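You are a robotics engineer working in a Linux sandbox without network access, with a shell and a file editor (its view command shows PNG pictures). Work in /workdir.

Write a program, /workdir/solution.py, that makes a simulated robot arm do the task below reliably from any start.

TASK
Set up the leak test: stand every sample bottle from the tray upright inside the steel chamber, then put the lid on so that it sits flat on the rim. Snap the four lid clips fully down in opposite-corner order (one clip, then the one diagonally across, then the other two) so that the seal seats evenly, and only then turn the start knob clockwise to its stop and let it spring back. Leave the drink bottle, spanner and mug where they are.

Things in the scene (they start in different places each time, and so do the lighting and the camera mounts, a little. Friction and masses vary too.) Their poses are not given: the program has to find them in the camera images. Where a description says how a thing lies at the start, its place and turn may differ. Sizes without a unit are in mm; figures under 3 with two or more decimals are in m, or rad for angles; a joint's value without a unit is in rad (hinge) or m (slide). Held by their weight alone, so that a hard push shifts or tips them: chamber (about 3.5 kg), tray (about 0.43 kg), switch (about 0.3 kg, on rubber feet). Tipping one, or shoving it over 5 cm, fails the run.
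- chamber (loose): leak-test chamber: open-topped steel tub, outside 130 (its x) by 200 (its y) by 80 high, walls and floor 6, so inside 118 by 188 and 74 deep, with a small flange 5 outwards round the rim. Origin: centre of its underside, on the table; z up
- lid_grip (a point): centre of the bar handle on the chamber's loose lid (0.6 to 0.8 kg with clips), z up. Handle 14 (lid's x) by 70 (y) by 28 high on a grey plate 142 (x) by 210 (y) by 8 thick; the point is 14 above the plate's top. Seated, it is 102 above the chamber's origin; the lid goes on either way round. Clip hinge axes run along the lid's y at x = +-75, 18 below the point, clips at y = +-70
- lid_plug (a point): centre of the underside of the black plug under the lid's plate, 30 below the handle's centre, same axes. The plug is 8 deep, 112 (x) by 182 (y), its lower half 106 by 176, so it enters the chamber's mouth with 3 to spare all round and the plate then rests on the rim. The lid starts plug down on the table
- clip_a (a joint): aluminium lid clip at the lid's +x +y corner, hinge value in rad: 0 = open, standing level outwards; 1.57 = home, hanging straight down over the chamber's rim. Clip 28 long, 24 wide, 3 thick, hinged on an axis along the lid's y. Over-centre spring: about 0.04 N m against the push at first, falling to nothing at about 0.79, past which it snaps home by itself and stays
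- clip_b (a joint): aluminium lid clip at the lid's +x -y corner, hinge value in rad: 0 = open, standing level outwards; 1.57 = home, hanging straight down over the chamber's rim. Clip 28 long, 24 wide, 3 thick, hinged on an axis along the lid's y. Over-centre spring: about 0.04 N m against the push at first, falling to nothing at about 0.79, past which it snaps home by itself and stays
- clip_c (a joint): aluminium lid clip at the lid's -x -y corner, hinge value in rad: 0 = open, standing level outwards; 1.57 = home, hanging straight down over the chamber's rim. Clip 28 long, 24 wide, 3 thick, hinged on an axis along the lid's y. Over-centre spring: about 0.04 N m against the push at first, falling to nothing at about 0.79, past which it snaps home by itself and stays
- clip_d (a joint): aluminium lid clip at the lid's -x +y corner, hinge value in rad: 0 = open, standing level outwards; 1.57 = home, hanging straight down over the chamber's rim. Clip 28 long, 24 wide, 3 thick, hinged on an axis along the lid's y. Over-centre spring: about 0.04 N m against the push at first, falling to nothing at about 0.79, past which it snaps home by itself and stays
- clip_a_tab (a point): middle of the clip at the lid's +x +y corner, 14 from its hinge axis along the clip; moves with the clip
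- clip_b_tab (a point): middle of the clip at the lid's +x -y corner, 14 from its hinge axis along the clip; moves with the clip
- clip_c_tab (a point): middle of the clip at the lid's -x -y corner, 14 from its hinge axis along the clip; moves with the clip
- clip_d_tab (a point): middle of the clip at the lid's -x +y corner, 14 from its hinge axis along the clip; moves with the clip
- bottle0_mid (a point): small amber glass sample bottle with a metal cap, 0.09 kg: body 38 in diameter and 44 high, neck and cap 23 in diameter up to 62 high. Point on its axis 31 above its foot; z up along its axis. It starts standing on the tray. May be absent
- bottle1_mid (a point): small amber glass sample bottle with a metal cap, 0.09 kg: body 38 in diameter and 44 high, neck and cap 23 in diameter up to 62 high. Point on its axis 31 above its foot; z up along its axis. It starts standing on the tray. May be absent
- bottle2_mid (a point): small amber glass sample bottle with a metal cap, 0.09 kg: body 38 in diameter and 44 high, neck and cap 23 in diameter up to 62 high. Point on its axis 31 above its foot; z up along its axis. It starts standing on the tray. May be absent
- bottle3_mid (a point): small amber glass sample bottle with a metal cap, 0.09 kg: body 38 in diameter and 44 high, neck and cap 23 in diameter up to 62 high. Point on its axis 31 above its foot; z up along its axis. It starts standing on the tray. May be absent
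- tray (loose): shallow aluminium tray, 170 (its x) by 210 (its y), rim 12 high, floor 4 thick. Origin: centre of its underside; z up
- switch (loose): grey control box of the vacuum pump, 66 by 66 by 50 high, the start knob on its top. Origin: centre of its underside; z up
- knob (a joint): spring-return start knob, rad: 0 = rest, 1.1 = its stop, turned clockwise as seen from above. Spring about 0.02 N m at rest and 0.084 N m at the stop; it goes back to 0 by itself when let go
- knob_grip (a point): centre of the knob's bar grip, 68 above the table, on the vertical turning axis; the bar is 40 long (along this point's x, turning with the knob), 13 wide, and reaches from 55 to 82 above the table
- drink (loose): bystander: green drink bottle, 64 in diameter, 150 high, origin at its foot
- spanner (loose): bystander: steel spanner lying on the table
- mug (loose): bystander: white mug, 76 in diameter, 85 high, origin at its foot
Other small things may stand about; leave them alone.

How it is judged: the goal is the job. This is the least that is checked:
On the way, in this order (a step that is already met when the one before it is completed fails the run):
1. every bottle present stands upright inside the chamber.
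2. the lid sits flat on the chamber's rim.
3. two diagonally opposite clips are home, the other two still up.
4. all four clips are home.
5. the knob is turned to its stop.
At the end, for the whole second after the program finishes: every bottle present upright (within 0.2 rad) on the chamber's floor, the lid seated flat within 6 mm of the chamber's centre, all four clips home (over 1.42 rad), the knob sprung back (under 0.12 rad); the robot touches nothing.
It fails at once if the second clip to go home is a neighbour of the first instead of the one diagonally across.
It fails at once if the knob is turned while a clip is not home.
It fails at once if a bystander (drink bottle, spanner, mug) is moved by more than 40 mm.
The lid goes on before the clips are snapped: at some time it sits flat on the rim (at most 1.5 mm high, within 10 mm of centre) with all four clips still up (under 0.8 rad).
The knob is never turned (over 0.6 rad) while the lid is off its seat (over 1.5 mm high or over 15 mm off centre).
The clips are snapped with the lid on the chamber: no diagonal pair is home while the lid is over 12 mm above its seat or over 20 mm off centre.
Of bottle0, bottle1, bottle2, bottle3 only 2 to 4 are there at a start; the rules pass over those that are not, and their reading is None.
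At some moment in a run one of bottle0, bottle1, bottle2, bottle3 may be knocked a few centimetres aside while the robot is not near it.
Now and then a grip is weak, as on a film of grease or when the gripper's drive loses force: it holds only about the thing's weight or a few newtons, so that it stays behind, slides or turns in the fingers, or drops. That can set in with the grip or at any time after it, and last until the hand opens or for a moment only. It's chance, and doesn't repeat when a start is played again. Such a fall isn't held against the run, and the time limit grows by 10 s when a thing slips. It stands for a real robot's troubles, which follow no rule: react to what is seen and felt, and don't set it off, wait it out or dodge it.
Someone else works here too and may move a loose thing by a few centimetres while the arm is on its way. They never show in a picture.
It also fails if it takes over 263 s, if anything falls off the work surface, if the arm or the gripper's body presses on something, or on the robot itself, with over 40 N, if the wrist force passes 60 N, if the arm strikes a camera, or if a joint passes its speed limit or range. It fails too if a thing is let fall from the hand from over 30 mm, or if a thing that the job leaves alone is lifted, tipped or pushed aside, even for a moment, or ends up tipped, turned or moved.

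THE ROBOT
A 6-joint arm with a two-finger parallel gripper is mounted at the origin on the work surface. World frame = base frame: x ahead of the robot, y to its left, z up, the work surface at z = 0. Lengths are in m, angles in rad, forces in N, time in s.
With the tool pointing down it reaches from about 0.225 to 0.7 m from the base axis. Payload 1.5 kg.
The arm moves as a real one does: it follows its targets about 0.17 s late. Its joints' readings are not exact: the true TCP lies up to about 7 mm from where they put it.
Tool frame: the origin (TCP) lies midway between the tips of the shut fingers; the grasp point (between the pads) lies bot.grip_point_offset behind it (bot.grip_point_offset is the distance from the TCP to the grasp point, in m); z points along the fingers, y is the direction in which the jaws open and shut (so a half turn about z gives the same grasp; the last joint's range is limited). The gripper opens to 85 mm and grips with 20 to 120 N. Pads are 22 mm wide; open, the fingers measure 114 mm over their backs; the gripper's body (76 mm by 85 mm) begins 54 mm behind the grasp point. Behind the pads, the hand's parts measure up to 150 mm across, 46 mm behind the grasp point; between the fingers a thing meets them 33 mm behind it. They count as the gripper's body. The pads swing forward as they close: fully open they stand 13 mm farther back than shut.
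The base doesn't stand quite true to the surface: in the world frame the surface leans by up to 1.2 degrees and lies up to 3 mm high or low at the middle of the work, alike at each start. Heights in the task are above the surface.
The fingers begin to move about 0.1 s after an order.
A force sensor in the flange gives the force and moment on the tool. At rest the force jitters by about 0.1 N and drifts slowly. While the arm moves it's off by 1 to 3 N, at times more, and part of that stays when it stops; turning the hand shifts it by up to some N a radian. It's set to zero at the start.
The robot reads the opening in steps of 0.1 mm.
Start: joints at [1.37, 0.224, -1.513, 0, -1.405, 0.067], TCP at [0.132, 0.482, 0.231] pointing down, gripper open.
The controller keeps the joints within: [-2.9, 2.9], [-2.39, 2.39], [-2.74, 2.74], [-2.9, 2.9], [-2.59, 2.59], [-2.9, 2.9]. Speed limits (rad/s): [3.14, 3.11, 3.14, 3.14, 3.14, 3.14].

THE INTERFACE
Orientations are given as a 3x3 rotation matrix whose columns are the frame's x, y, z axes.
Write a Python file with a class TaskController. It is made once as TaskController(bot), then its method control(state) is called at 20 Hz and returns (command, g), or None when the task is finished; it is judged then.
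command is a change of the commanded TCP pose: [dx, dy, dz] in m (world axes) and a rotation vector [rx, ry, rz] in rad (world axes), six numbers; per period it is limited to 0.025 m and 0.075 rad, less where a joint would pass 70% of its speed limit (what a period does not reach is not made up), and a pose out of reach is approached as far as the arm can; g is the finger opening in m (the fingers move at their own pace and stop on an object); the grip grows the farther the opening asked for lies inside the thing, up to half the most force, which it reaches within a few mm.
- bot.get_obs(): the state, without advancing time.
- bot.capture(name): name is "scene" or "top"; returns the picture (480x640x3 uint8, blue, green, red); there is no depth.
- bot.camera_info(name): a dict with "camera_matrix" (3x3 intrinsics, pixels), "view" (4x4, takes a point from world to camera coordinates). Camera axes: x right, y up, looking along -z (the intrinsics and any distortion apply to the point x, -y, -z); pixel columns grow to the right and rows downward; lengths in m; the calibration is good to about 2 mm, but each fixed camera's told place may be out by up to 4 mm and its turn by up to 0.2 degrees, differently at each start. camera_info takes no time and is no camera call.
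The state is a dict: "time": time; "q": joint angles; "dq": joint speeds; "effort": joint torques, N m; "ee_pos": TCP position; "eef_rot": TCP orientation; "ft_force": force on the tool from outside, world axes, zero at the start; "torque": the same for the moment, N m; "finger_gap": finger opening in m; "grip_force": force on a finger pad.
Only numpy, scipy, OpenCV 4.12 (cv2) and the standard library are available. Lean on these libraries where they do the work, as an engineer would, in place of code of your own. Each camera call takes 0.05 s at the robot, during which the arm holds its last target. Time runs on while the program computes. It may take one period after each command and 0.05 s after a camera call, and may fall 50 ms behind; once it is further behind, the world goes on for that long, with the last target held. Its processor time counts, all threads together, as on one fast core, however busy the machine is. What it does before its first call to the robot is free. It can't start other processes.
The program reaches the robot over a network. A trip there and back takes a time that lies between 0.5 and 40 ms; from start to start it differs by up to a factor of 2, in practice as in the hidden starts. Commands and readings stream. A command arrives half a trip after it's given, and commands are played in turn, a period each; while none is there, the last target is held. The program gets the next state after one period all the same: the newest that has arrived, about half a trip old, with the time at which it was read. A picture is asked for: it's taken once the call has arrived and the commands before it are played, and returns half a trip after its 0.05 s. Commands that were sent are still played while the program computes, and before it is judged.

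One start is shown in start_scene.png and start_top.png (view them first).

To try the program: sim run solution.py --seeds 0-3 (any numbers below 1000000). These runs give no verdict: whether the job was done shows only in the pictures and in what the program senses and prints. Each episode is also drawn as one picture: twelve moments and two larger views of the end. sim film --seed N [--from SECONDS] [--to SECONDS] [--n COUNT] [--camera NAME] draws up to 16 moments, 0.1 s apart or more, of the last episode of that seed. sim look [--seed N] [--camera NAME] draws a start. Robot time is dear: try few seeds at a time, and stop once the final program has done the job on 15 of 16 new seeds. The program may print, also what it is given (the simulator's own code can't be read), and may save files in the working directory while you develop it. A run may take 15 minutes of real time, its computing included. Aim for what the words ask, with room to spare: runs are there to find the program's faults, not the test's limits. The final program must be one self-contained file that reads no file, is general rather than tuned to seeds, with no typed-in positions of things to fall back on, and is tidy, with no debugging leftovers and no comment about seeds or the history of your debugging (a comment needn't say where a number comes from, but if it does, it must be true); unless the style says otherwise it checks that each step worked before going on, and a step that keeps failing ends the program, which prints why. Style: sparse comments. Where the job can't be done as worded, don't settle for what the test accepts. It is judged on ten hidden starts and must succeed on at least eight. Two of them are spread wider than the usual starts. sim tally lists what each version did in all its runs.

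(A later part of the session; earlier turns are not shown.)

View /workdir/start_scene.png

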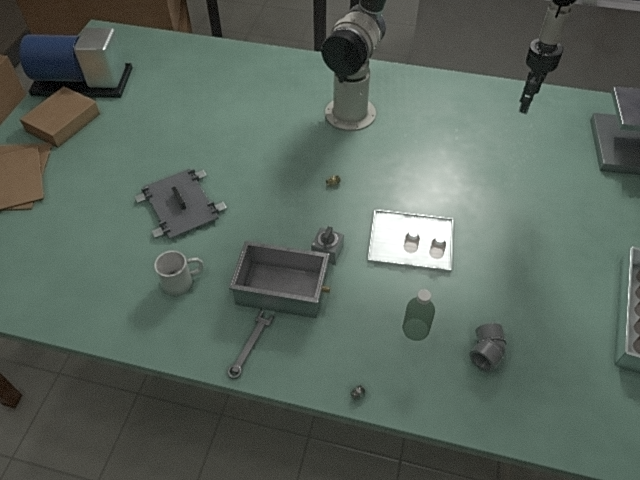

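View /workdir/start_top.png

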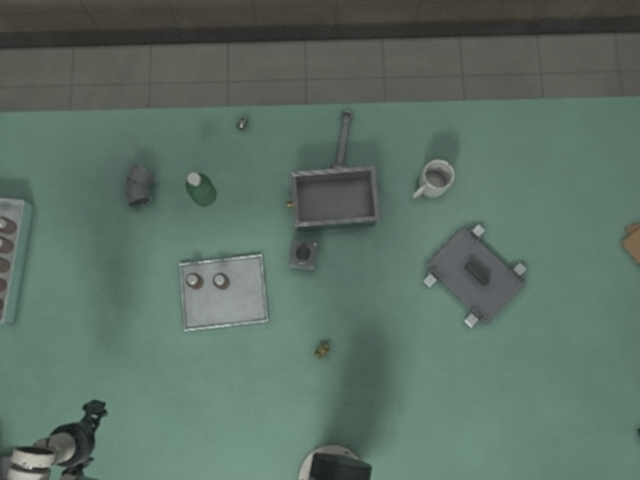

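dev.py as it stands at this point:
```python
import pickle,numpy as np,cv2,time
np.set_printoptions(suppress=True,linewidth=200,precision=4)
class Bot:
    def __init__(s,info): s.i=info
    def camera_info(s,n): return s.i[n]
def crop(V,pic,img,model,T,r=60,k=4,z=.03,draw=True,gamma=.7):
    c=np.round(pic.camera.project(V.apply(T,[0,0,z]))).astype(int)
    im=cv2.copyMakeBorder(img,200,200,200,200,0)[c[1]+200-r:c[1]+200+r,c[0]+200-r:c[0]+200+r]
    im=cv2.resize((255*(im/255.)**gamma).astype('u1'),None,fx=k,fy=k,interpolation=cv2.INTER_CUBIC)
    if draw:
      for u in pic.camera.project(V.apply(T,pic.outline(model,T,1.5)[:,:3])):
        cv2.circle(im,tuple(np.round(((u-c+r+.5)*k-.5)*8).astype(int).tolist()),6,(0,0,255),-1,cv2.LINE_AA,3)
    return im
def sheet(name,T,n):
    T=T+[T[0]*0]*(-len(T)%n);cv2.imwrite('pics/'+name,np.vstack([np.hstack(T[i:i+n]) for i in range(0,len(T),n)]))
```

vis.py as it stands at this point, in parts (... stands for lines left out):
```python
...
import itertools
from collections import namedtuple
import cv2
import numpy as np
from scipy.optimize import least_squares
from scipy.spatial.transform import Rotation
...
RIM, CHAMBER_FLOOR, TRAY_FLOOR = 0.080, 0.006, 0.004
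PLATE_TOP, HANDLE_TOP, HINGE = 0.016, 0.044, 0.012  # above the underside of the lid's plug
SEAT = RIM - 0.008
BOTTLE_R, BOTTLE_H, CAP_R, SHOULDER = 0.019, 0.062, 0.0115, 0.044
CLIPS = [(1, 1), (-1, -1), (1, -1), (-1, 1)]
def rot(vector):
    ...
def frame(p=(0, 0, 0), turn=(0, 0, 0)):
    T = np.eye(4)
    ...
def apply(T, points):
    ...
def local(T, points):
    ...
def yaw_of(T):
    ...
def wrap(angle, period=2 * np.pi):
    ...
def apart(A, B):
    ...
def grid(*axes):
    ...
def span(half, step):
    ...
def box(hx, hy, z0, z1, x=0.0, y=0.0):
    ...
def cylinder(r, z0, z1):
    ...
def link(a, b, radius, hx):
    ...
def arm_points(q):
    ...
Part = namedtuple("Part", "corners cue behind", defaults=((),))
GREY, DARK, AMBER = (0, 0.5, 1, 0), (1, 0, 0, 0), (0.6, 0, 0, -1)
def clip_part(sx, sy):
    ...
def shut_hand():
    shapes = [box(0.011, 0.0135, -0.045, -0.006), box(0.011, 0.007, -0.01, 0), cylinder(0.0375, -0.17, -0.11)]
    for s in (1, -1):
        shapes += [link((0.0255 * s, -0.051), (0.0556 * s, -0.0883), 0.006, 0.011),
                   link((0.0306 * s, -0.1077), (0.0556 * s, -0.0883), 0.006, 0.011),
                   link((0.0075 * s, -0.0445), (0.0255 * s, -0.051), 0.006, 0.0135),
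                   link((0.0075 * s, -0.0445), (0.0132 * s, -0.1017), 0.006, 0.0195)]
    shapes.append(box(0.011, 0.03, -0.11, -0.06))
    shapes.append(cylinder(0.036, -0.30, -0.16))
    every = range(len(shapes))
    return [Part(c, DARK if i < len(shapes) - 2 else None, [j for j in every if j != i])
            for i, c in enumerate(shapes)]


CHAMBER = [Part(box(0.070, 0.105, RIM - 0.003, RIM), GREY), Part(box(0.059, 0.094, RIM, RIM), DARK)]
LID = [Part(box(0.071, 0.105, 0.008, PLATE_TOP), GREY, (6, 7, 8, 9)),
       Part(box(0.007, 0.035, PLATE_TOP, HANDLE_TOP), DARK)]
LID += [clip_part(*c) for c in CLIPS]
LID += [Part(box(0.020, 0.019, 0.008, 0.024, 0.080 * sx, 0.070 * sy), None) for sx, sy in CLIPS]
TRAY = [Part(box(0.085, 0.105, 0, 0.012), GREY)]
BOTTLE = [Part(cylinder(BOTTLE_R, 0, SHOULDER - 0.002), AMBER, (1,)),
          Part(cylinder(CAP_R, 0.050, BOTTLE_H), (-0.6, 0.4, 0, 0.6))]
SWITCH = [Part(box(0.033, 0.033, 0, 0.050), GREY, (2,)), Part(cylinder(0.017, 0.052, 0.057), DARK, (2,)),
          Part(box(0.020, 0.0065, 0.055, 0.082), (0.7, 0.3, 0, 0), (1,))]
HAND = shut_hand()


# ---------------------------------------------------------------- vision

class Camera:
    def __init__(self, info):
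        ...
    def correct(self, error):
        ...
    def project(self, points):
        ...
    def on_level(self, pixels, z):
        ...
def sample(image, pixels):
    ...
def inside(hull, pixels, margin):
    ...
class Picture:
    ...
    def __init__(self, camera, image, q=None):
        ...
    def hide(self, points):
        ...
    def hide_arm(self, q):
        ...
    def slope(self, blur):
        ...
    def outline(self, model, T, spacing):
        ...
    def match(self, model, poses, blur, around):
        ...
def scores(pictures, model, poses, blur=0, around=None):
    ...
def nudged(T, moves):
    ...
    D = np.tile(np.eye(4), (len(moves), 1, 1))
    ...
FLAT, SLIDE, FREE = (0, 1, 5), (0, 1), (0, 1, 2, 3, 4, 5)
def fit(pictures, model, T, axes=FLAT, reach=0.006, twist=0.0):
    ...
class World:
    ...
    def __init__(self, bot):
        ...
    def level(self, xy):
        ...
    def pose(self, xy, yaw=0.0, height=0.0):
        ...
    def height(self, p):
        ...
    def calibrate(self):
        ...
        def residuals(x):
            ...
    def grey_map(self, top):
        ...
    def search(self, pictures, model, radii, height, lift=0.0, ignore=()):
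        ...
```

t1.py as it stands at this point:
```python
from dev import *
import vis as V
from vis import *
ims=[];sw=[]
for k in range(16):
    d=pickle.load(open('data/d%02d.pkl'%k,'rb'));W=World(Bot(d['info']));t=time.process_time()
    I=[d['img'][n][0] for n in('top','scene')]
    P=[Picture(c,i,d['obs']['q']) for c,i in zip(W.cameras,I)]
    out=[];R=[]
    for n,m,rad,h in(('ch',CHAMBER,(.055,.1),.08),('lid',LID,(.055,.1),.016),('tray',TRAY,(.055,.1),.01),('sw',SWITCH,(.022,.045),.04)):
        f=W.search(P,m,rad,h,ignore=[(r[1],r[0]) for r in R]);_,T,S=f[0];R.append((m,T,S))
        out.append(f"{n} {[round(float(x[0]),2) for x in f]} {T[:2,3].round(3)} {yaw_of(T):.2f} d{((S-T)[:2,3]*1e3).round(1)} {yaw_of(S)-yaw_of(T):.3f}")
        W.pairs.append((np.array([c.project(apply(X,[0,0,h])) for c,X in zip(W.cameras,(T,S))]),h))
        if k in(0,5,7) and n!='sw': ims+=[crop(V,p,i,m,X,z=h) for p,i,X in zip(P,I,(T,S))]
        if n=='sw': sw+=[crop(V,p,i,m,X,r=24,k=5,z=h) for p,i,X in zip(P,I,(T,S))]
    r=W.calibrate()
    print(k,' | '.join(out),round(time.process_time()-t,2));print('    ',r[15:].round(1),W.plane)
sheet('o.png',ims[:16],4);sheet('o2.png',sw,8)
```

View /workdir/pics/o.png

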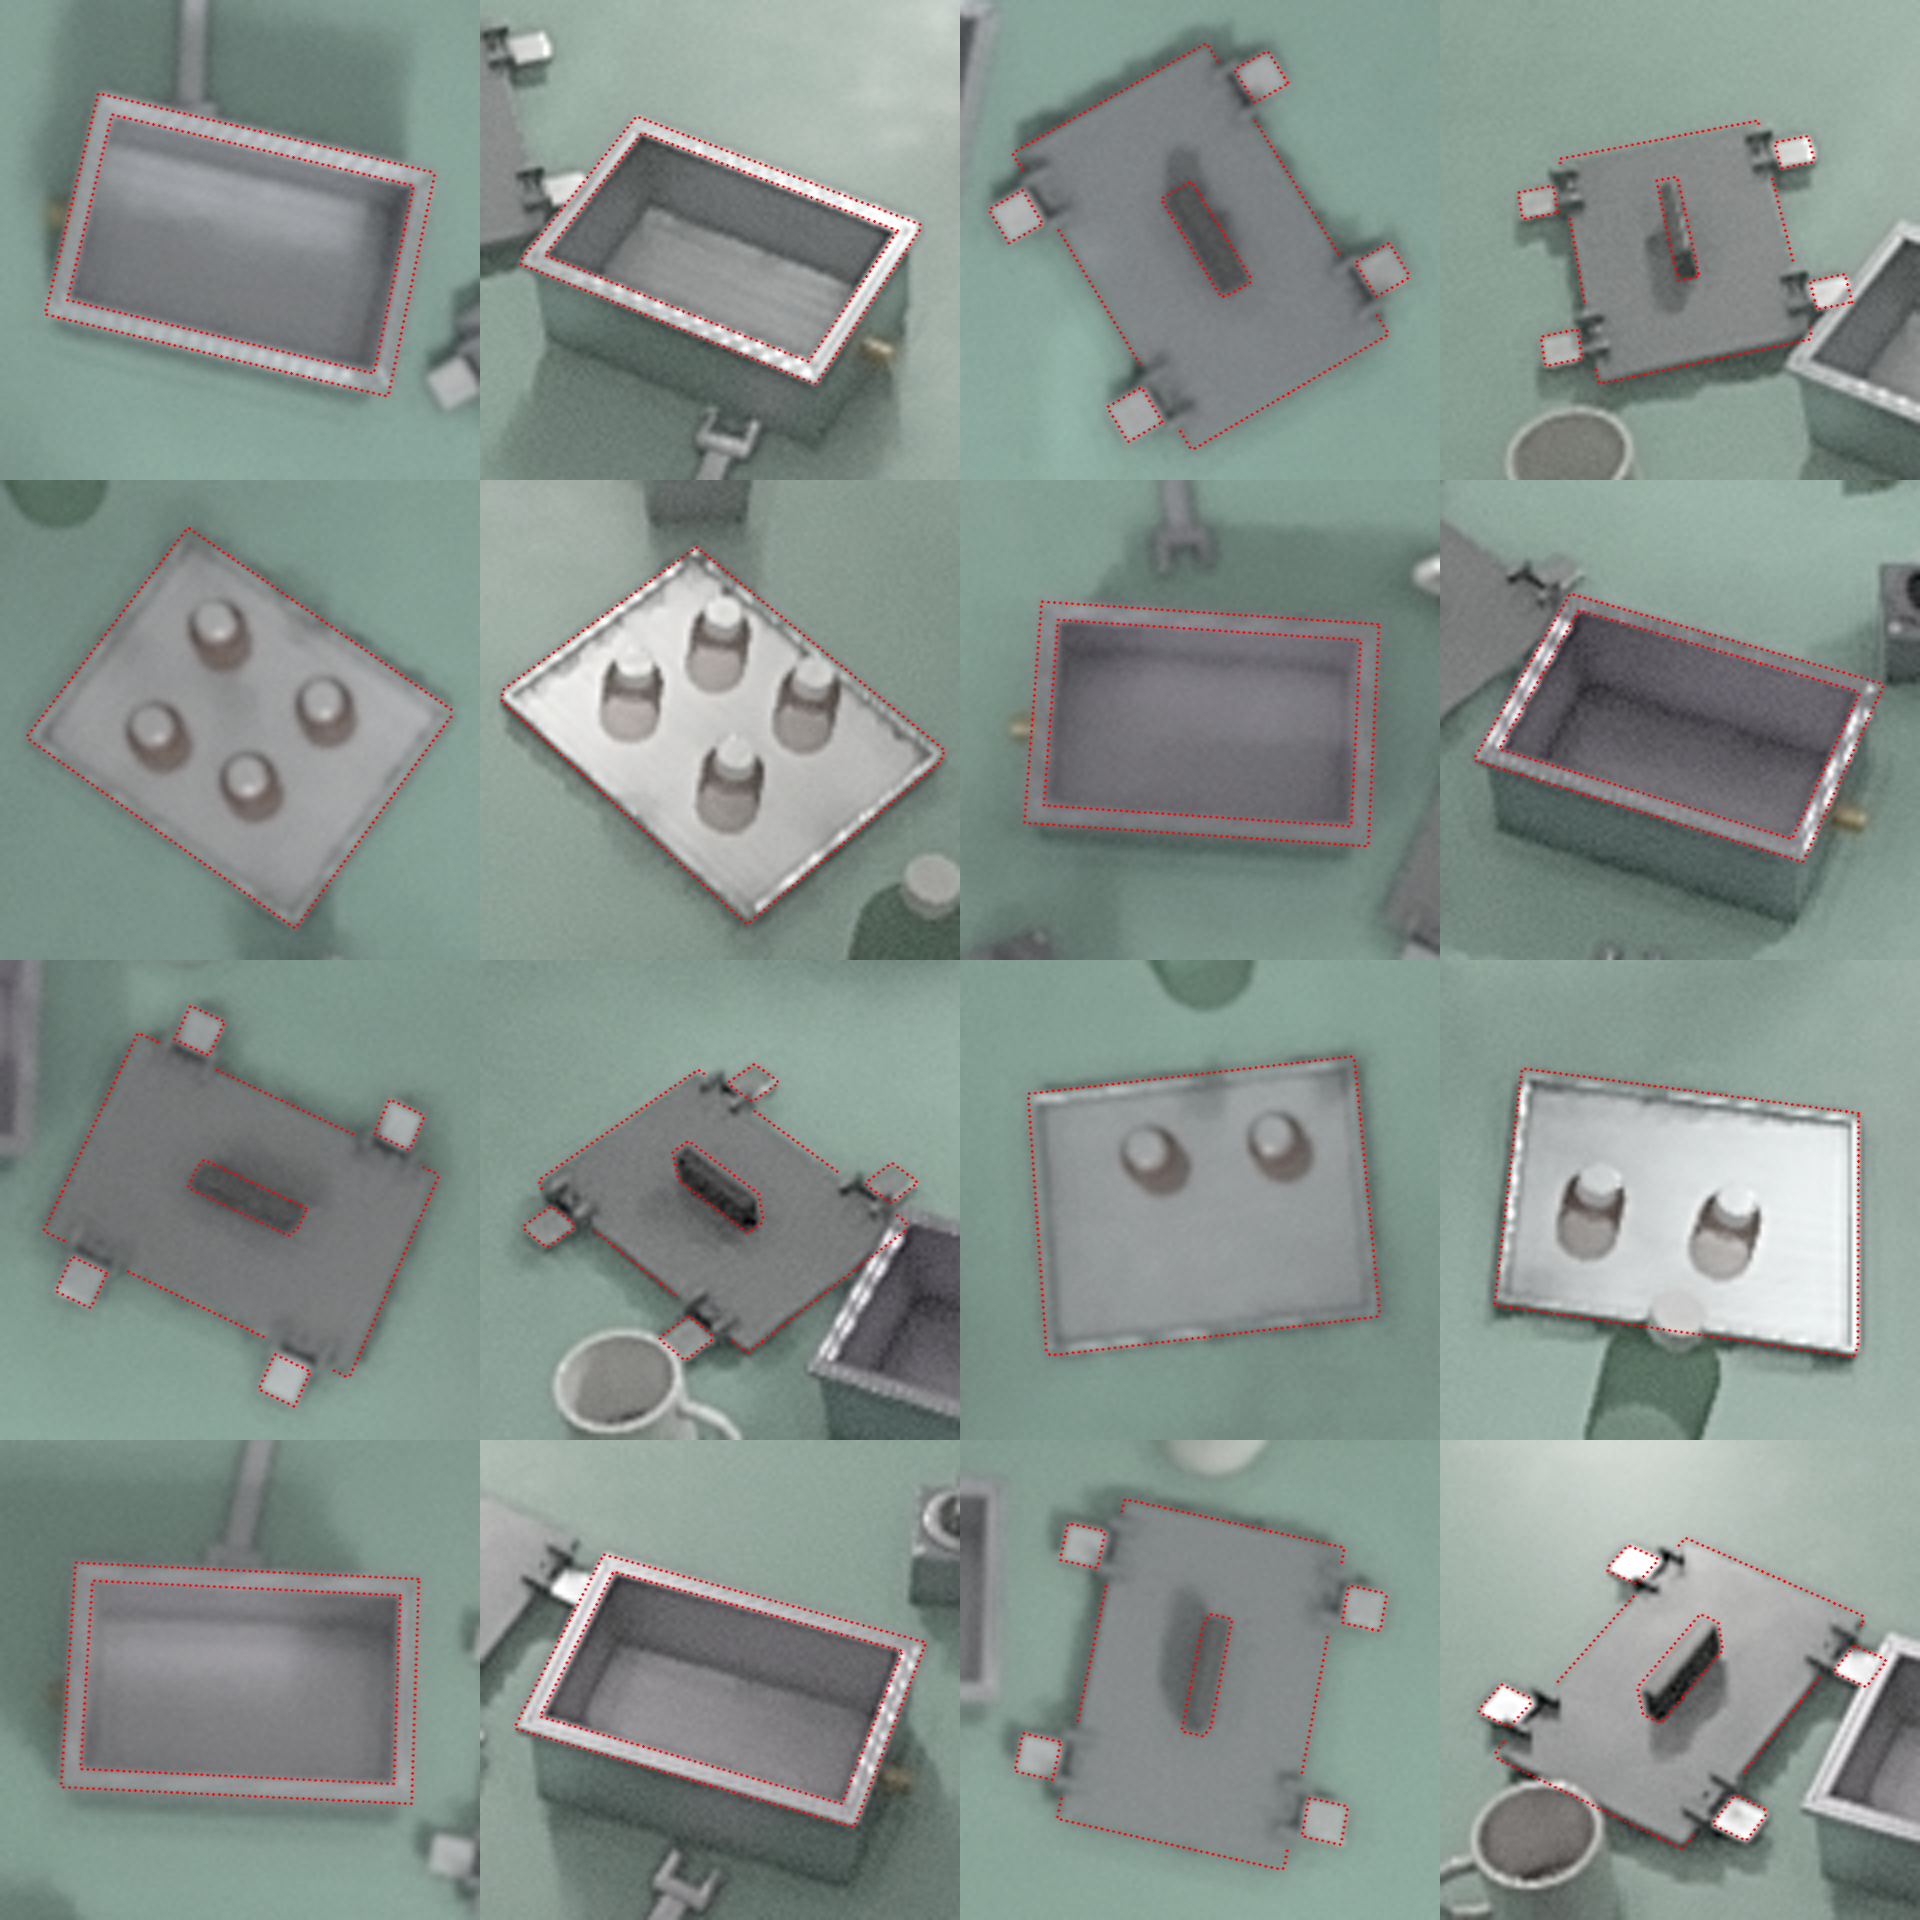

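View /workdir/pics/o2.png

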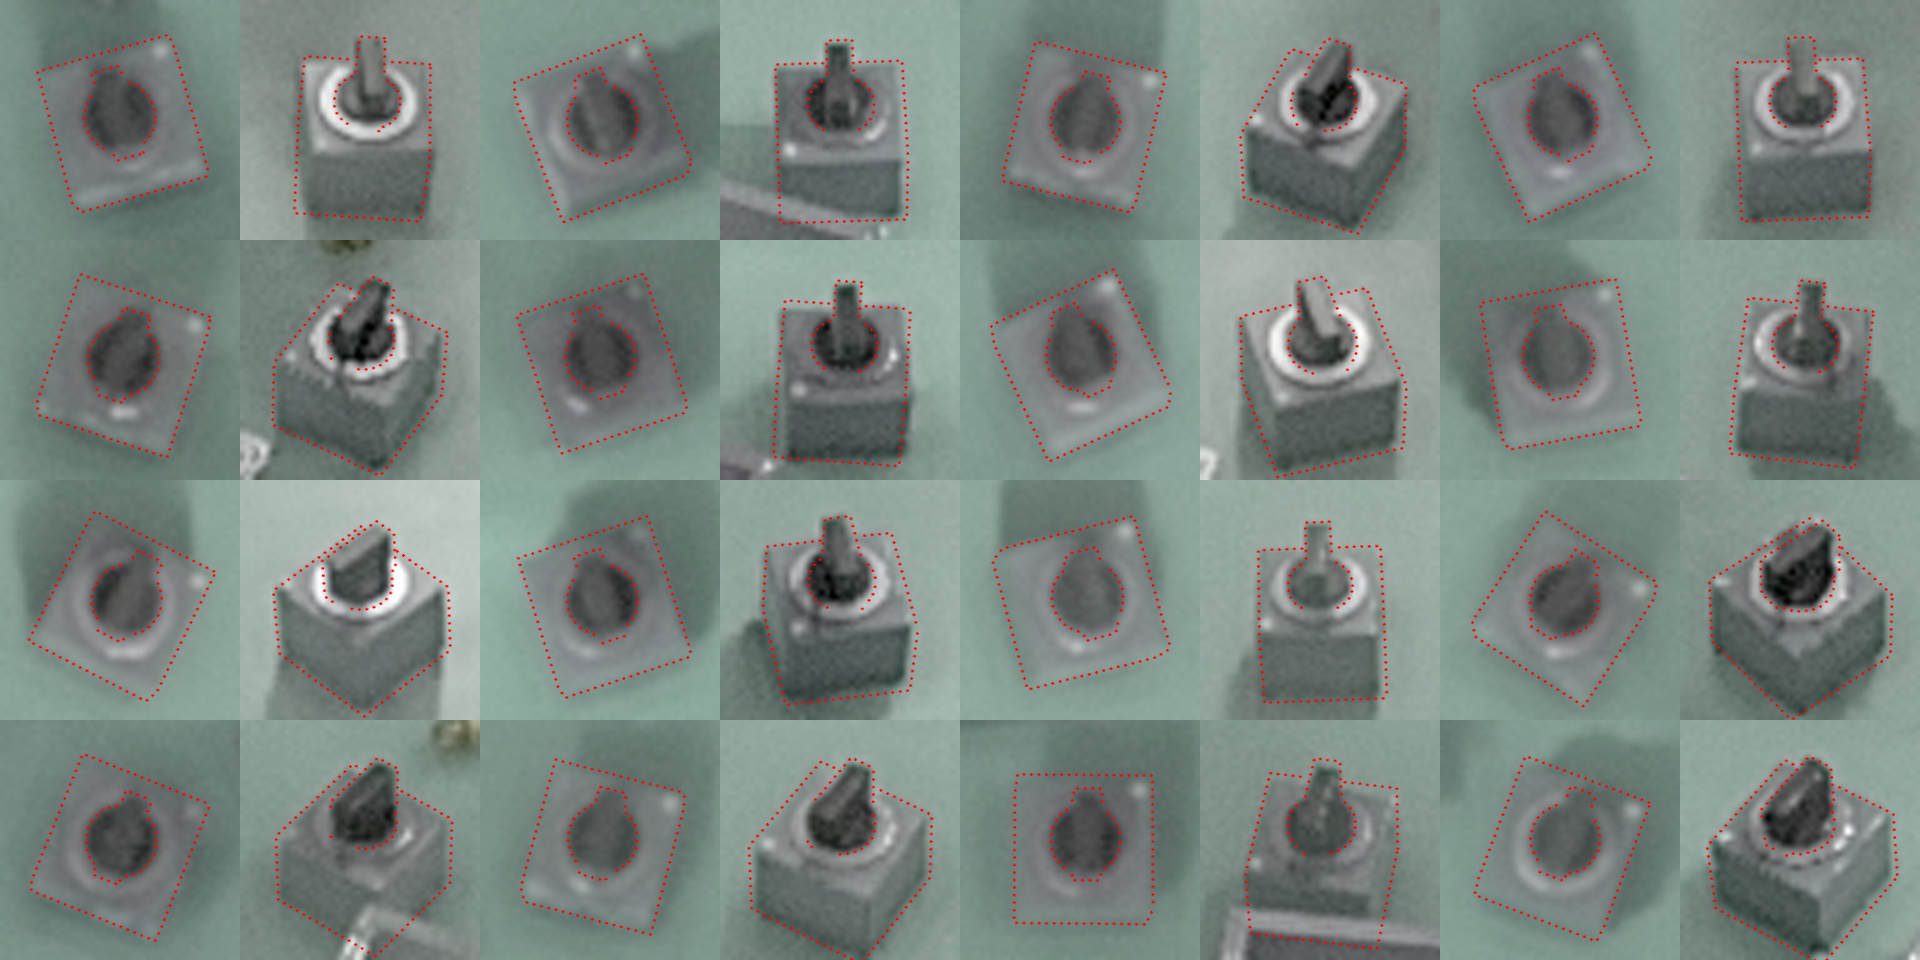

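```bash
cd /workdir; python3 - <<'E'
s=open('vis.py').read()
s=s.replace("box(0.070, 0.105, RIM - 0.003, RIM)","box(0.070, 0.105, RIM, RIM)")
s=s.replace("Part(box(0.033, 0.033, 0, 0.050), GREY, (2,)), Part(cylinder(0.017, 0.052, 0.057), DARK, (2,))","Part(box(0.033, 0.033, 0.050, 0.050), GREY, (2,)), Part(cylinder(0.017, 0.054, 0.058), DARK, (2,))")
s=s.replace("(0.7, 0.3, 0, 0), (1,))]","(0.7, 0.3, 0, 0), (1,)),\n          Part(cylinder(0.026, 0.051, 0.051), (-0.5, 0, 0, 0), (2,))]")
open('vis.py','w').write(s)
E
python3 t1.py | cut -c1-330| awk '{ if (NR%2) {sub(/.*\| sw/,"sw"); print} else print}'
cat > t2.py <<'E'
from dev import *
import vis as V
from vis import *
d=pickle.load(open('ex/e0.pkl','rb'));W=World(Bot(d['info']));ims=[]
for k,s in enumerate(d['shots']):
    if s['g']>0: continue
    T=np.eye(4);T[:3,:3]=s['st']['eef_rot'];T[:3,3]=s['st']['ee_pos']
    for c,n in zip(W.cameras,('top','scene')):
        if n=='top' and k<12: continue
        P=Picture(c,s[n]);X,sc=fit([P],HAND,T,axes=(0,1,2),reach=.016)
        print(k,n,round(sc,2),c.project(X[:3,3])-c.project(T[:3,3]))
        ims.append(crop(V,P,s[n],HAND,X,r=40,k=7,z=-.06,gamma=.5))
sheet('o.png',ims,3)
ims=[]
for k in range(16):
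    d=pickle.load(open('data/d%02d.pkl'%k,'rb'));W=World(Bot(d['info']))
    I=[d['img'][n][0] for n in('top','scene')]
    P=[Picture(c,i,d['obs']['q']) for c,i in zip(W.cameras,I)]
    _,T,S=W.search(P,TRAY,(.055,.1),.01)[0]
    g=grid(span(.07,.004),span(.09,.004),[.004],[0],[0],[0]);poses=nudged(T,g);s=scores(P[:1],BOTTLE,poses,1.2,T)
    o=[]
    for j in range(5):
        i=s.argmax();B,a=fit(P[:1],BOTTLE,poses[i],SLIDE);C,b=fit(P[1:],BOTTLE,S@np.linalg.inv(T)@B,SLIDE)
        o.append(f"{s[i]:.2f} {a:.2f} {b:.2f} {(1e3*(local(S,C[:3,3])-local(T,B[:3,3]))[:2]).round(1)}");s[np.linalg.norm(g-g[i],axis=1)<.03]=-1
        if j==0: ims+=[crop(V,p,im,BOTTLE,X,r=20,k=6) for p,im,X in zip(P,I,(B,C))]
    print(' | '.join(o))
sheet('o2.png',ims,8)
E
python3 t2.py
```

View /workdir/pics/o.png

View /workdir/pics/o2.png

```text
sw [0.52, 0.29] [0.422 0.152] 0.31 d[-0.3  1. ] -0.028 1.0
     [ 0.2 -1.3  0.5 -1.6  0.2  0.7  0.   1.1 -0.1  0.9 -0.3  1.  -0.3 -0.3 -0.2 -0.4] [-0.0022  0.0084 -0.0016]
sw [0.5, 0.31] [0.463 0.013] 0.24 d[10.2 -4.5] 0.015 1.04
     [-0.6 -0.6 -0.4 -1.   0.4  1.1  0.1  1.8  0.5  1.4  0.   1.8 -0.3 -1.9  0.3 -2.5] [-0.004  -0.0209  0.0049]
sw [0.57, 0.31] [ 0.439 -0.042] -0.20 d[2.6 2.5] 0.021 0.95
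     [-0.4 -0.3 -0.3 -0.4 -0.   0.8 -0.3  1.1  0.5  0.4  0.4  0.5 -0.1 -0.8  0.2 -1.1] [-0.0016 -0.0198  0.0012]
sw [0.54] [ 0.496 -0.007] 0.39 d[-4.8 -2.3] 0.021 0.86
     [-0.2 -0.3 -0.1 -0.4 -0.3  0.8 -0.6  1.   0.2  0.6  0.   0.9  0.3 -1.1  0.7 -1.3] [ 0.0004 -0.02   -0.0077]
sw [0.54, 0.29] [0.419 0.049] -0.21 d[-4.5  1.6] -0.009 0.99
     [ 0.1 -1.2  0.3 -1.4 -0.1  1.3 -0.3  1.9 -0.1  1.1 -0.3  1.2  0.1 -1.1  0.3 -1.6] [-0.0015 -0.0011  0.0025]
sw [0.47, 0.31] [0.452 0.08 ] 0.30 d[ 0.9 -3.2] 0.000 0.98
     [-0.6 -1.3 -0.2 -1.8  0.6  1.   0.3  1.6  0.   1.1 -0.3  1.2 -0.  -0.7  0.2 -1. ] [-0.0028 -0.0059  0.0019]
sw [0.52, 0.31] [0.501 0.051] 0.52 d[-1.1  5.2] -0.021 0.9
     [ 0.5 -0.2  0.5 -0.1 -0.   0.7 -0.1  0.9 -0.1  0.6 -0.1  0.8 -0.5 -1.1 -0.3 -1.5] [-0.0001 -0.025  -0.0129]
sw [0.51] [0.444 0.116] 0.19 d[ 1.5 -2.7] -0.036 0.96
     [-0.2 -0.7  0.  -0.9  0.4  1.   0.1  1.4  0.1  1.3 -0.3  1.8 -0.3 -1.5  0.2 -2.2] [-0.002  -0.0137  0.0002]
sw [0.57, 0.32] [ 0.422 -0.114] -0.44 d[7.3 0.2] -0.071 0.94
     [-0.1 -0.5  0.1 -0.6  0.2  0.8 -0.   1.3  0.1  0.5 -0.   0.7 -0.3 -0.9 -0.  -1.3] [-0.0029 -0.0188  0.0008]
sw [0.54] [0.444 0.122] 0.39 d[-3.5  1.2] 0.084 0.91
     [-0.1 -0.9  0.1 -1.   0.2  0.9  0.   1.3 -0.5  1.3 -0.7  1.6  0.3 -1.3  0.5 -1.7] [-0.001  -0.0048  0.0013]
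sw [0.5] [ 0.412 -0.162] 0.31 d[5.9 1.2] -0.058 0.93
     [-0.1 -1.6  0.3 -2.  -0.1  1.  -0.4  1.2  0.   1.3 -0.3  1.5  0.2 -0.6  0.4 -0.8] [-0.0045  0.0054 -0.01  ]
sw [0.55, 0.28] [0.504 0.028] -0.55 d[ 6.2 -5.3] -0.036 1.01
     [-0.   0.  -0.   0.   0.1  0.8 -0.1  0.9  0.1  0.7 -0.1  1.  -0.1 -1.5  0.3 -1.9] [-0.0014 -0.0275 -0.0039]
sw [0.48, 0.31] [ 0.424 -0.007] -0.36 d[ 8.3 -3.5] 0.009 0.97
     [-0.7 -0.7 -0.6 -1.   0.8  1.   0.6  1.5  0.7  1.3  0.4  2.2 -0.7 -1.7 -0.3 -2.6] [-0.0036 -0.0127 -0.0119]
sw [0.5, 0.28] [0.51  0.053] -0.26 d[-6.1 -3.8] -0.000 1.0
     [-0.3 -0.2 -0.2 -0.3  0.6  0.6  0.5  0.8 -0.2  0.5 -0.4  0.5 -0.  -0.8  0.2 -1. ] [ 0.0011 -0.0158 -0.013 ]
sw [0.45, 0.29] [ 0.539 -0.028] 0.02 d[0.7 1.7] 0.015 1.02
     [ 0.1 -0.1  0.1 -0.1 -0.   0.4 -0.1  0.5 -0.1  0.5 -0.3  0.6  0.  -0.8  0.2 -0.9] [-0.0004 -0.0234 -0.0042]
sw [0.55, 0.3] [ 0.549 -0.087] -0.33 d[1.3 4.8] -0.028 0.95
     [-0.1 -0.4  0.  -0.4  0.5  0.5  0.4  0.7 -0.3  0.9 -0.5  0.9 -0.2 -0.9  0.1 -1.2] [-0.0013 -0.0318 -0.0131]
1 scene 0.82 [-0.1955  0.0174]
2 scene 0.87 [-1.2527 -0.8241]
3 scene 0.71 [-2.4463 -1.0328]
6 scene 0.85 [-1.1554 -0.5621]
9 scene 0.91 [-0.243 -6.397]
12 top 0.75 [ 0.2751 -0.4261]
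12 scene 0.91 [-0.4181 -0.9738]
15 top 0.74 [ 0.1598 -0.4802]
15 scene 0.9 [-0.1473 -0.5564]
0.60 0.59 0.63 [3.  2.6] | 0.59 0.59 0.59 [3.3 3.3] | 0.58 0.57 0.63 [2.7 3.7] | 0.58 0.58 0.53 [3.9 3.6] | 0.12 0.16 0.10 [-4.3  7. ]
0.67 0.65 0.61 [5. 1.] | 0.63 0.63 0.61 [6.7 1.3] | 0.62 0.62 0.75 [8.1 0.3] | 0.59 0.60 0.75 [8.7 0.7] | 0.13 0.14 0.09 [25.2 14.7]
0.63 0.62 0.65 [1.3 2.7] | 0.60 0.60 0.66 [6.  2.3] | 0.59 0.59 0.67 [5.3 1.7] | 0.57 0.60 0.65 [6.4 2.3] | 0.13 0.14 0.66 [-23.   9.]
0.63 0.63 0.59 [4.7 0.7] | 0.61 0.59 0.64 [4.7 0.7] | 0.60 0.62 0.59 [ 2.7 -2. ] | 0.14 0.13 0.08 [ 2.7 -3. ] | 0.13 0.11 0.10 [-6.3  5.7]
0.68 0.65 0.71 [4.7 1.3] | 0.67 0.63 0.56 [2.3 1.3] | 0.66 0.63 0.72 [4.3 0.7] | 0.17 0.15 0.13 [-5.   6.4] | 0.16 0.09 0.07 [ -4.6 -13. ]
0.56 0.53 0.59 [5.3 0.7] | 0.55 0.56 0.53 [5.3 1. ] | 0.13 0.11 0.15 [ 5.3 -3. ] | 0.11 0.12 0.14 [25.8  5.7] | 0.11 0.10 0.05 [-18.3   9. ]
0.62 0.60 0.60 [4.3 1.3] | 0.61 0.59 0.62 [5.  3.4] | 0.59 0.57 0.63 [4.7 3.4] | 0.59 0.60 0.65 [4.7 2.3] | 0.12 0.13 0.13 [-2.4 -5. ]
0.63 0.63 0.64 [6. 0.] | 0.62 0.64 0.61 [4.7 0.6] | 0.60 0.62 0.71 [6. 0.] | 0.18 0.21 0.29 [ 0.  -0.7] | 0.15 0.14 0.21 [7. 2.]
0.66 0.64 0.55 [5.  2.3] | 0.64 0.63 0.64 [5.3 2.3] | 0.61 0.60 0.56 [5.4 2.3] | 0.59 0.60 0.60 [5.6 2.3] | 0.19 0.20 0.25 [-1.7 -9.3]
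0.63 0.62 0.71 [ 4.  -2.3] | 0.59 0.59 0.70 [ 4.  -2.3] | 0.58 0.61 0.61 [ 4.4 -1.7] | 0.58 0.59 0.61 [ 4.3 -2.3] | 0.18 0.18 0.30 [ -4.  -11.3]
0.56 0.57 0.60 [ 6.6 -0.7] | 0.55 0.54 0.52 [ 6.  -1.6] | 0.54 0.56 0.46 [ 5.  -2.7] | 0.16 0.18 0.10 [-8.3  7. ] | 0.12 0.12 0.13 [-19.3  -1. ]
0.70 0.71 0.70 [6.  0.7] | 0.62 0.67 0.68 [ 5.3 -1. ] | 0.14 0.14 0.68 [-22.1  -9.4] | 0.13 0.11 0.09 [23.   4.6] | 0.13 0.11 0.10 [15.3  0.7]
0.69 0.69 0.56 [3.7 0.3] | 0.65 0.68 0.66 [ 6.6 -0.3] | 0.63 0.63 0.51 [ 5.4 -0.6] | 0.63 0.66 0.65 [5.  0.4] | 0.17 0.14 0.20 [-6.  -2.7]
0.56 0.54 0.62 [ 3.7 -0.3] | 0.53 0.52 0.64 [5.3 0.6] | 0.11 0.13 0.30 [-1.1 -2.4] | 0.10 0.09 0.04 [11. -3.] | 0.09 0.08 0.18 [-21.    1.3]
0.62 0.60 0.65 [3.3 5. ] | 0.60 0.60 0.68 [3.3 5.6] | 0.59 0.60 0.45 [3.3 5. ] | 0.58 0.59 0.38 [2.6 2.9] | 0.13 0.11 0.11 [1. 2.]
0.51 0.51 0.69 [ 5.7 -1. ] | 0.50 0.52 0.48 [ 7.  -0.7] | 0.49 0.52 0.50 [ 5. -1.] | 0.48 0.50 0.69 [ 6.3 -1. ] | 0.13 0.13 0.16 [ 7.6 -8. ]
```

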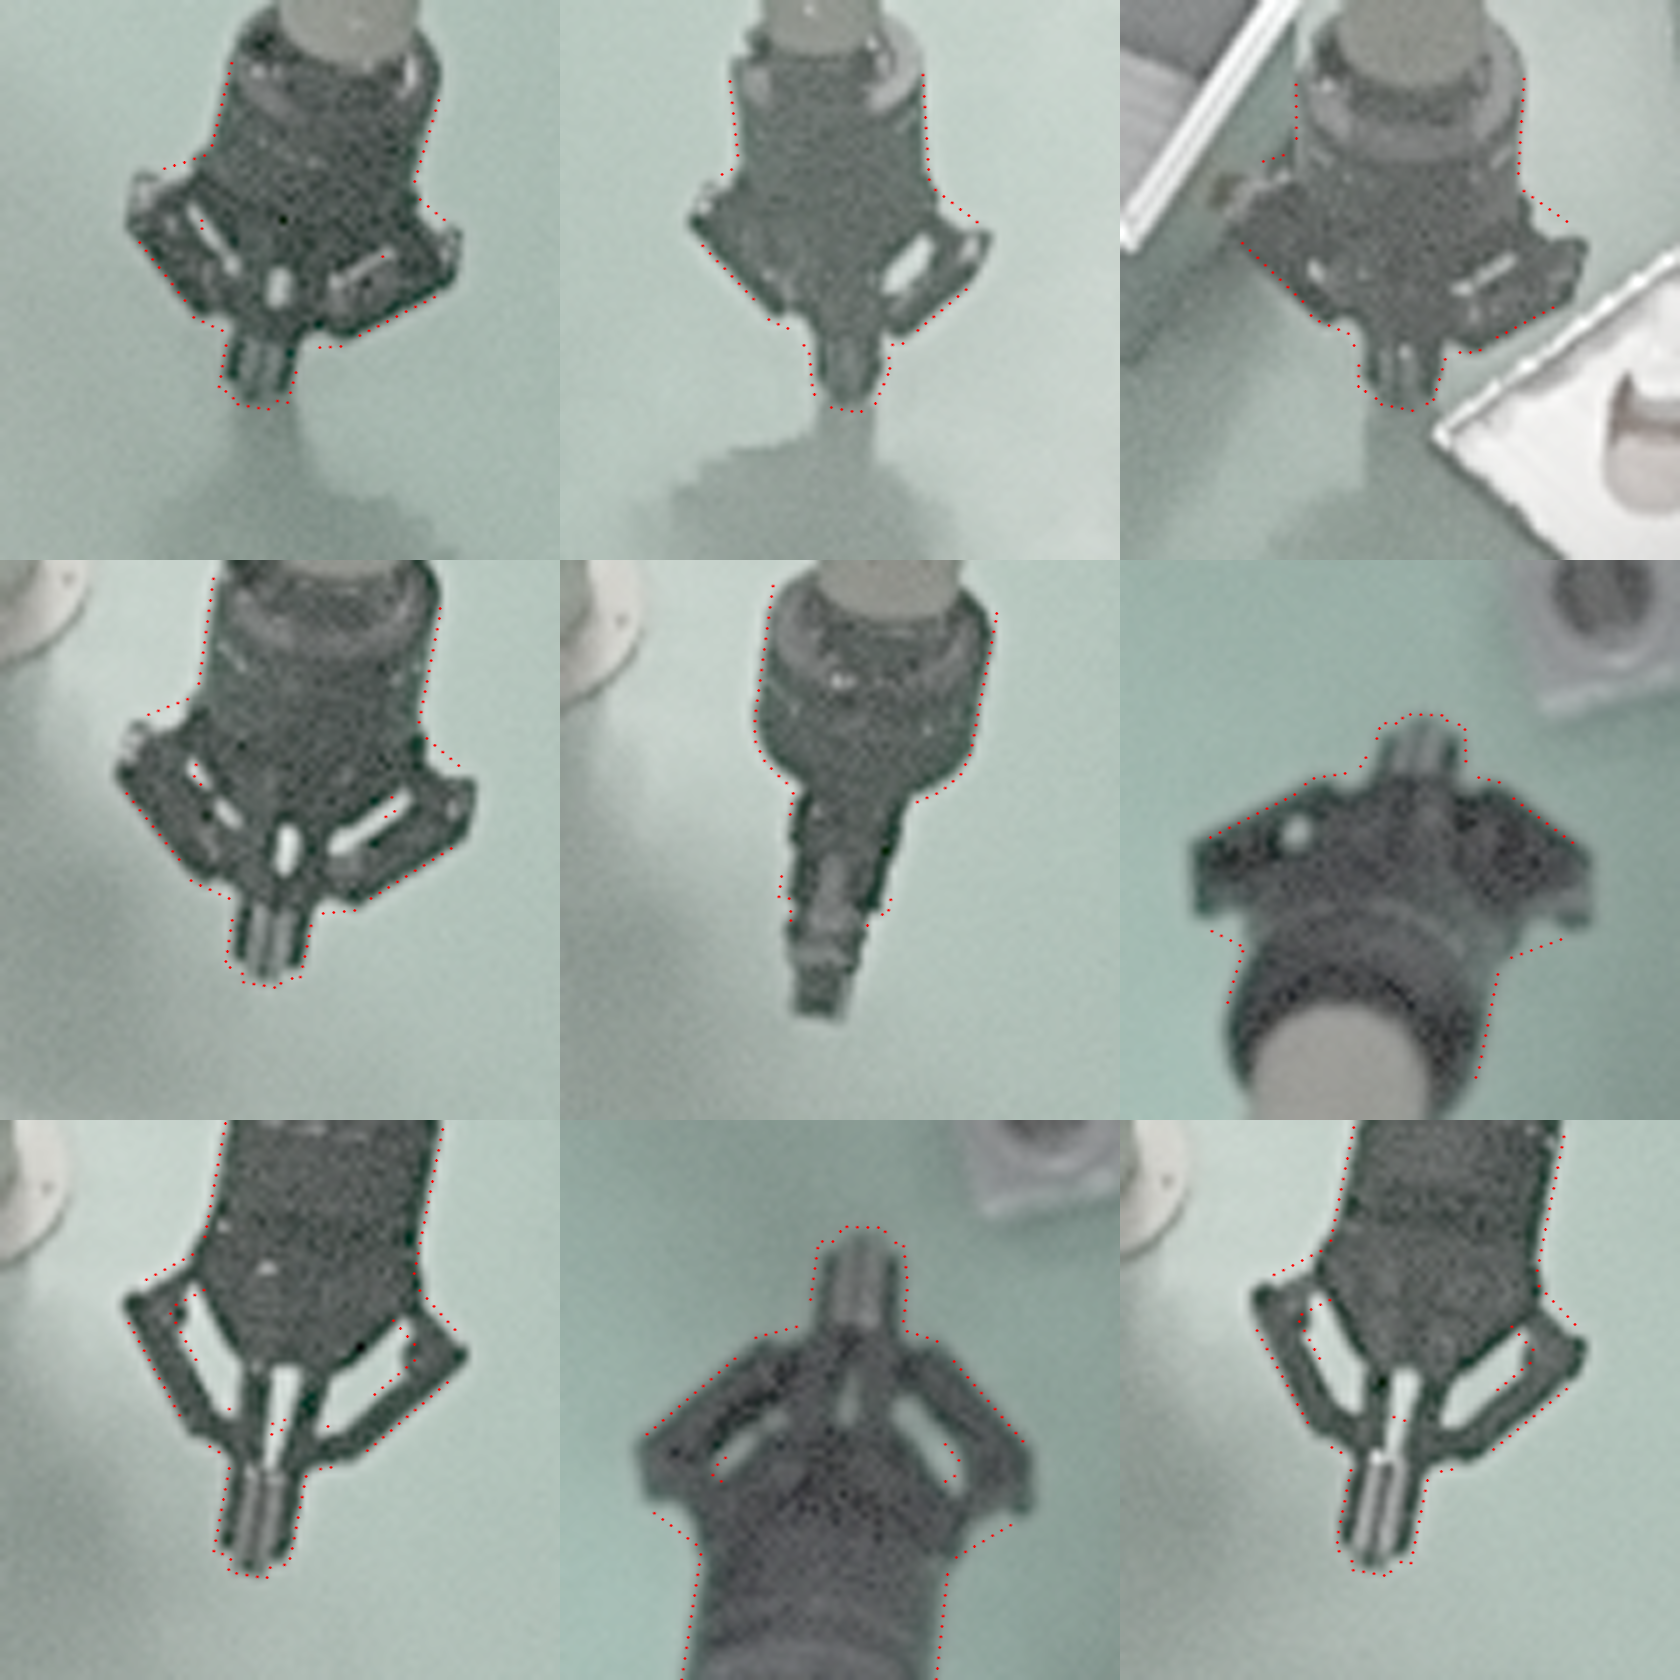

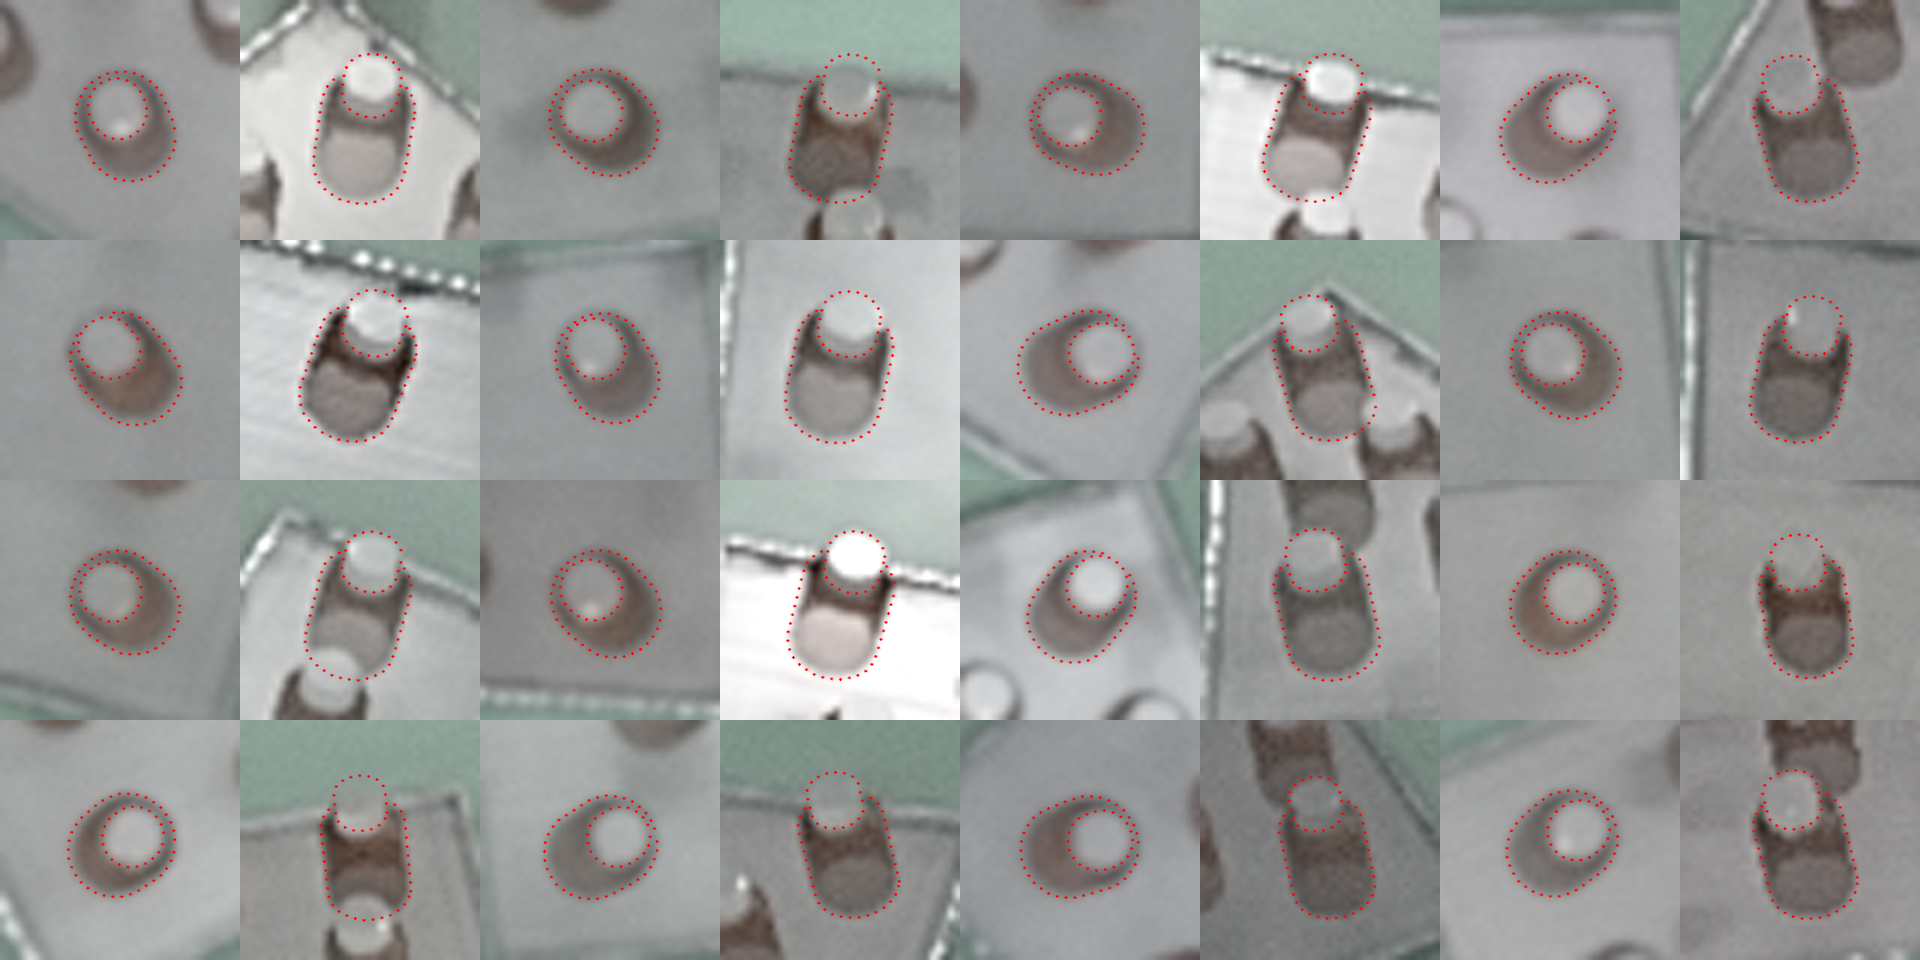

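```bash
cd /workdir; cat > t3.py <<'E'
from dev import *
import vis as V
from vis import *
D=[]
for k in range(16):
    d=pickle.load(open('data/d%02d.pkl'%k,'rb'));W=World(Bot(d['info']))
    P=[Picture(c,d['img'][n][0],d['obs']['q']) for c,n in zip(W.cameras,('top','scene'))];R=[]
    for m,rad,h in((CHAMBER,(.055,.1),.08),(LID,(.055,.1),.016),(TRAY,(.055,.1),.01),(SWITCH,(.022,.045),.05)):
        R.append((W.search(P,m,rad,h,ignore=[(r[0],r[1]) for r in R])[0][1],m,h))
    D.append((d,P,R))
for lz,tz,cz in((.016,.012,.08),(.012,.012,.08),(.016,.009,.078),(.008,.012,.08)):
  LID[0]=Part(box(.071,.105,lz,.016),GREY,(6,7,8,9));TRAY[0]=Part(box(.085,.105,tz,.012),GREY);CHAMBER[0]=Part(box(.07,.105,cz,.08),GREY)
  E=[];SC=[];PL=[]
  for d,P,R in D:
    W=World(Bot(d['info']));sc=[]
    for p,c in zip(P,W.cameras):p.camera=c
    for T,m,h in R:
        T,a=fit(P[:1],m,T);S,b=fit(P[1:],m,T,reach=.02);sc+=[a,b]
        W.pairs.append((np.array([c.project(apply(X,[0,0,h])) for c,X in zip(W.cameras,(T,S))]),h))
    W.calibrate();e=[]
    for T,m,h in R:
        T,a=fit(P[:1],m,W.pose(T[:2,3],yaw_of(T)),reach=.012);S,b=fit(P[1:],m,T);e+=list((S-T)[:2,3]*1e3)
    T=W.pose(R[2][0][:2,3],yaw_of(R[2][0]))
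    g=grid(span(.07,.004),span(.09,.004),[.004],[0],[0],[0]);poses=nudged(T,g);s=scores(P[:1],BOTTLE,poses,1.2,T)
    B,a=fit(P[:1],BOTTLE,poses[s.argmax()],SLIDE);C,b=fit(P[1:],BOTTLE,B,SLIDE);e+=list((C-B)[:2,3]*1e3)
    E.append(e);SC.append(sc);PL.append(W.plane)
  print(lz,tz,cz,'\n',np.mean(E,0).round(1),'\n',np.std(E,0).round(1),np.mean(SC,0).round(3),np.mean(PL,0),np.std(PL,0))
E
python3 t3.py
cat > t4.py <<'E'
from dev import *
from vis import *
from scipy.optimize import minimize
d=pickle.load(open('ex/e0.pkl','rb'));W=World(Bot(d['info']));V=[]
for k,s in enumerate(d['shots']):
    if s['g']>0 or k==9: continue
    T=np.eye(4);T[:3,:3]=s['st']['eef_rot'];T[:3,3]=s['st']['ee_pos']
    for c,n in zip(W.cameras,('top','scene')):
        if n=='top' and k<12: continue
        P=Picture(c,s[n]);V.append([P,fit([P],HAND,T,axes=(0,1,2))[0],T])
def hand(p):
    a=p*1e-3
    sh=[box(.011,a[0],-.045,-a[1]),box(.011,a[2],-.01,0),cylinder(a[3],-.17,-.11)]
    for s in(1,-1):
        sh+=[link((a[4]*s,-a[5]),(a[6]*s,-a[7]),.005,.011),link((a[8]*s,-.1077),(a[6]*s,-a[7]),.005,.011),link((.0075*s,-a[9]),(a[4]*s,-a[5]),.005,.0135),link((.0075*s,-.0445),(.0132*s,-.1017),.006,.0195)]
    sh+=[box(.011,.03,-.11,-.06),cylinder(.036,-.3,-.16)];ev=range(len(sh))
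    return [Part(c,DARK if i<len(sh)-2 else None,[j for j in ev if j!=i]) for i,c in enumerate(sh)]
p=np.array([13,6,7,37,25.5,51,56.5,87,30.6,44.5])
def sc(p):
    H=hand(p);return np.mean([scores([P],H,X[None])[0] for P,X,_ in V])
for it in range(3):
    for v in V:v[1]=fit([v[0]],hand(p),v[1],axes=(0,1,2))[0]
    for i in range(len(p)):
        c=[p+np.eye(len(p))[i]*x for x in(-1,-.5,0,.5,1)];p=c[np.argmax([sc(x) for x in c])]
    print(p,sc(p))
for P,X,T in V:print(P.camera.project(X[:3,3])-P.camera.project(T[:3,3]))
E
python3 t4.py
```

```text
0.016 0.012 0.08 
 [ 0.3  0.1 -0.3 -0.2 -0.   0.1 -0.3 -0.2 -2.3 -0.5] 
 [0.4 0.5 0.3 0.5 0.7 0.4 0.6 0.4 1.4 1. ] [0.642 0.747 0.56  0.625 0.647 0.673 0.47  0.572] [-0.0007 -0.0081 -0.0033] [0.0012 0.0029 0.0034]
0.012 0.012 0.08 
 [ 0.4  0.1 -0.5 -0.2 -0.2  0.3 -0.1 -0.2 -2.4 -0.5] 
 [0.4 0.5 0.3 0.5 0.9 0.6 0.6 0.4 1.4 0.9] [0.642 0.747 0.559 0.626 0.647 0.673 0.47  0.572] [-0.0008 -0.0093 -0.0031] [0.0012 0.0031 0.0044]
0.016 0.009 0.078 
 [ 0.3  0.2 -0.4 -0.2 -0.9 -0.1  0.3 -0.1 -0.6 -0.1] 
 [0.3 0.5 0.4 0.5 0.9 0.4 0.6 0.3 1.4 1. ] [0.644 0.754 0.56  0.625 0.649 0.678 0.47  0.572] [-0.0008 -0.0069 -0.0032] [0.0012 0.004  0.0028]
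0.008 0.012 0.08 
 [ 0.5  0.2 -0.8 -0.3 -0.3  0.5  0.1 -0.1 -2.5 -0.5] 
 [0.5 0.4 0.6 0.5 0.8 0.8 0.7 0.5 1.5 1. ] [0.642 0.747 0.558 0.604 0.647 0.673 0.47  0.572] [-0.001  -0.0108 -0.0028] [0.0012 0.0036 0.0058]
[12.   6.5  6.  37.5 26.5 52.  55.5 87.  30.6 45.5] 0.8407230368528591
[12.   6.5  6.  37.5 27.5 53.  55.  87.  30.6 46.5] 0.8463330401418154
[12.   7.5  5.  37.5 28.5 52.  54.5 86.  30.6 47.5] 0.8501736132541454
[-0.2509 -0.1   ]
[-1.2054 -1.0495]
[-2.4327 -0.7861]
[-0.9523 -0.7314]
[ 0.3392 -0.5687]
[-0.4738 -0.6922]
[ 0.1886 -0.4011]
[-0.1132 -1.0848]
```

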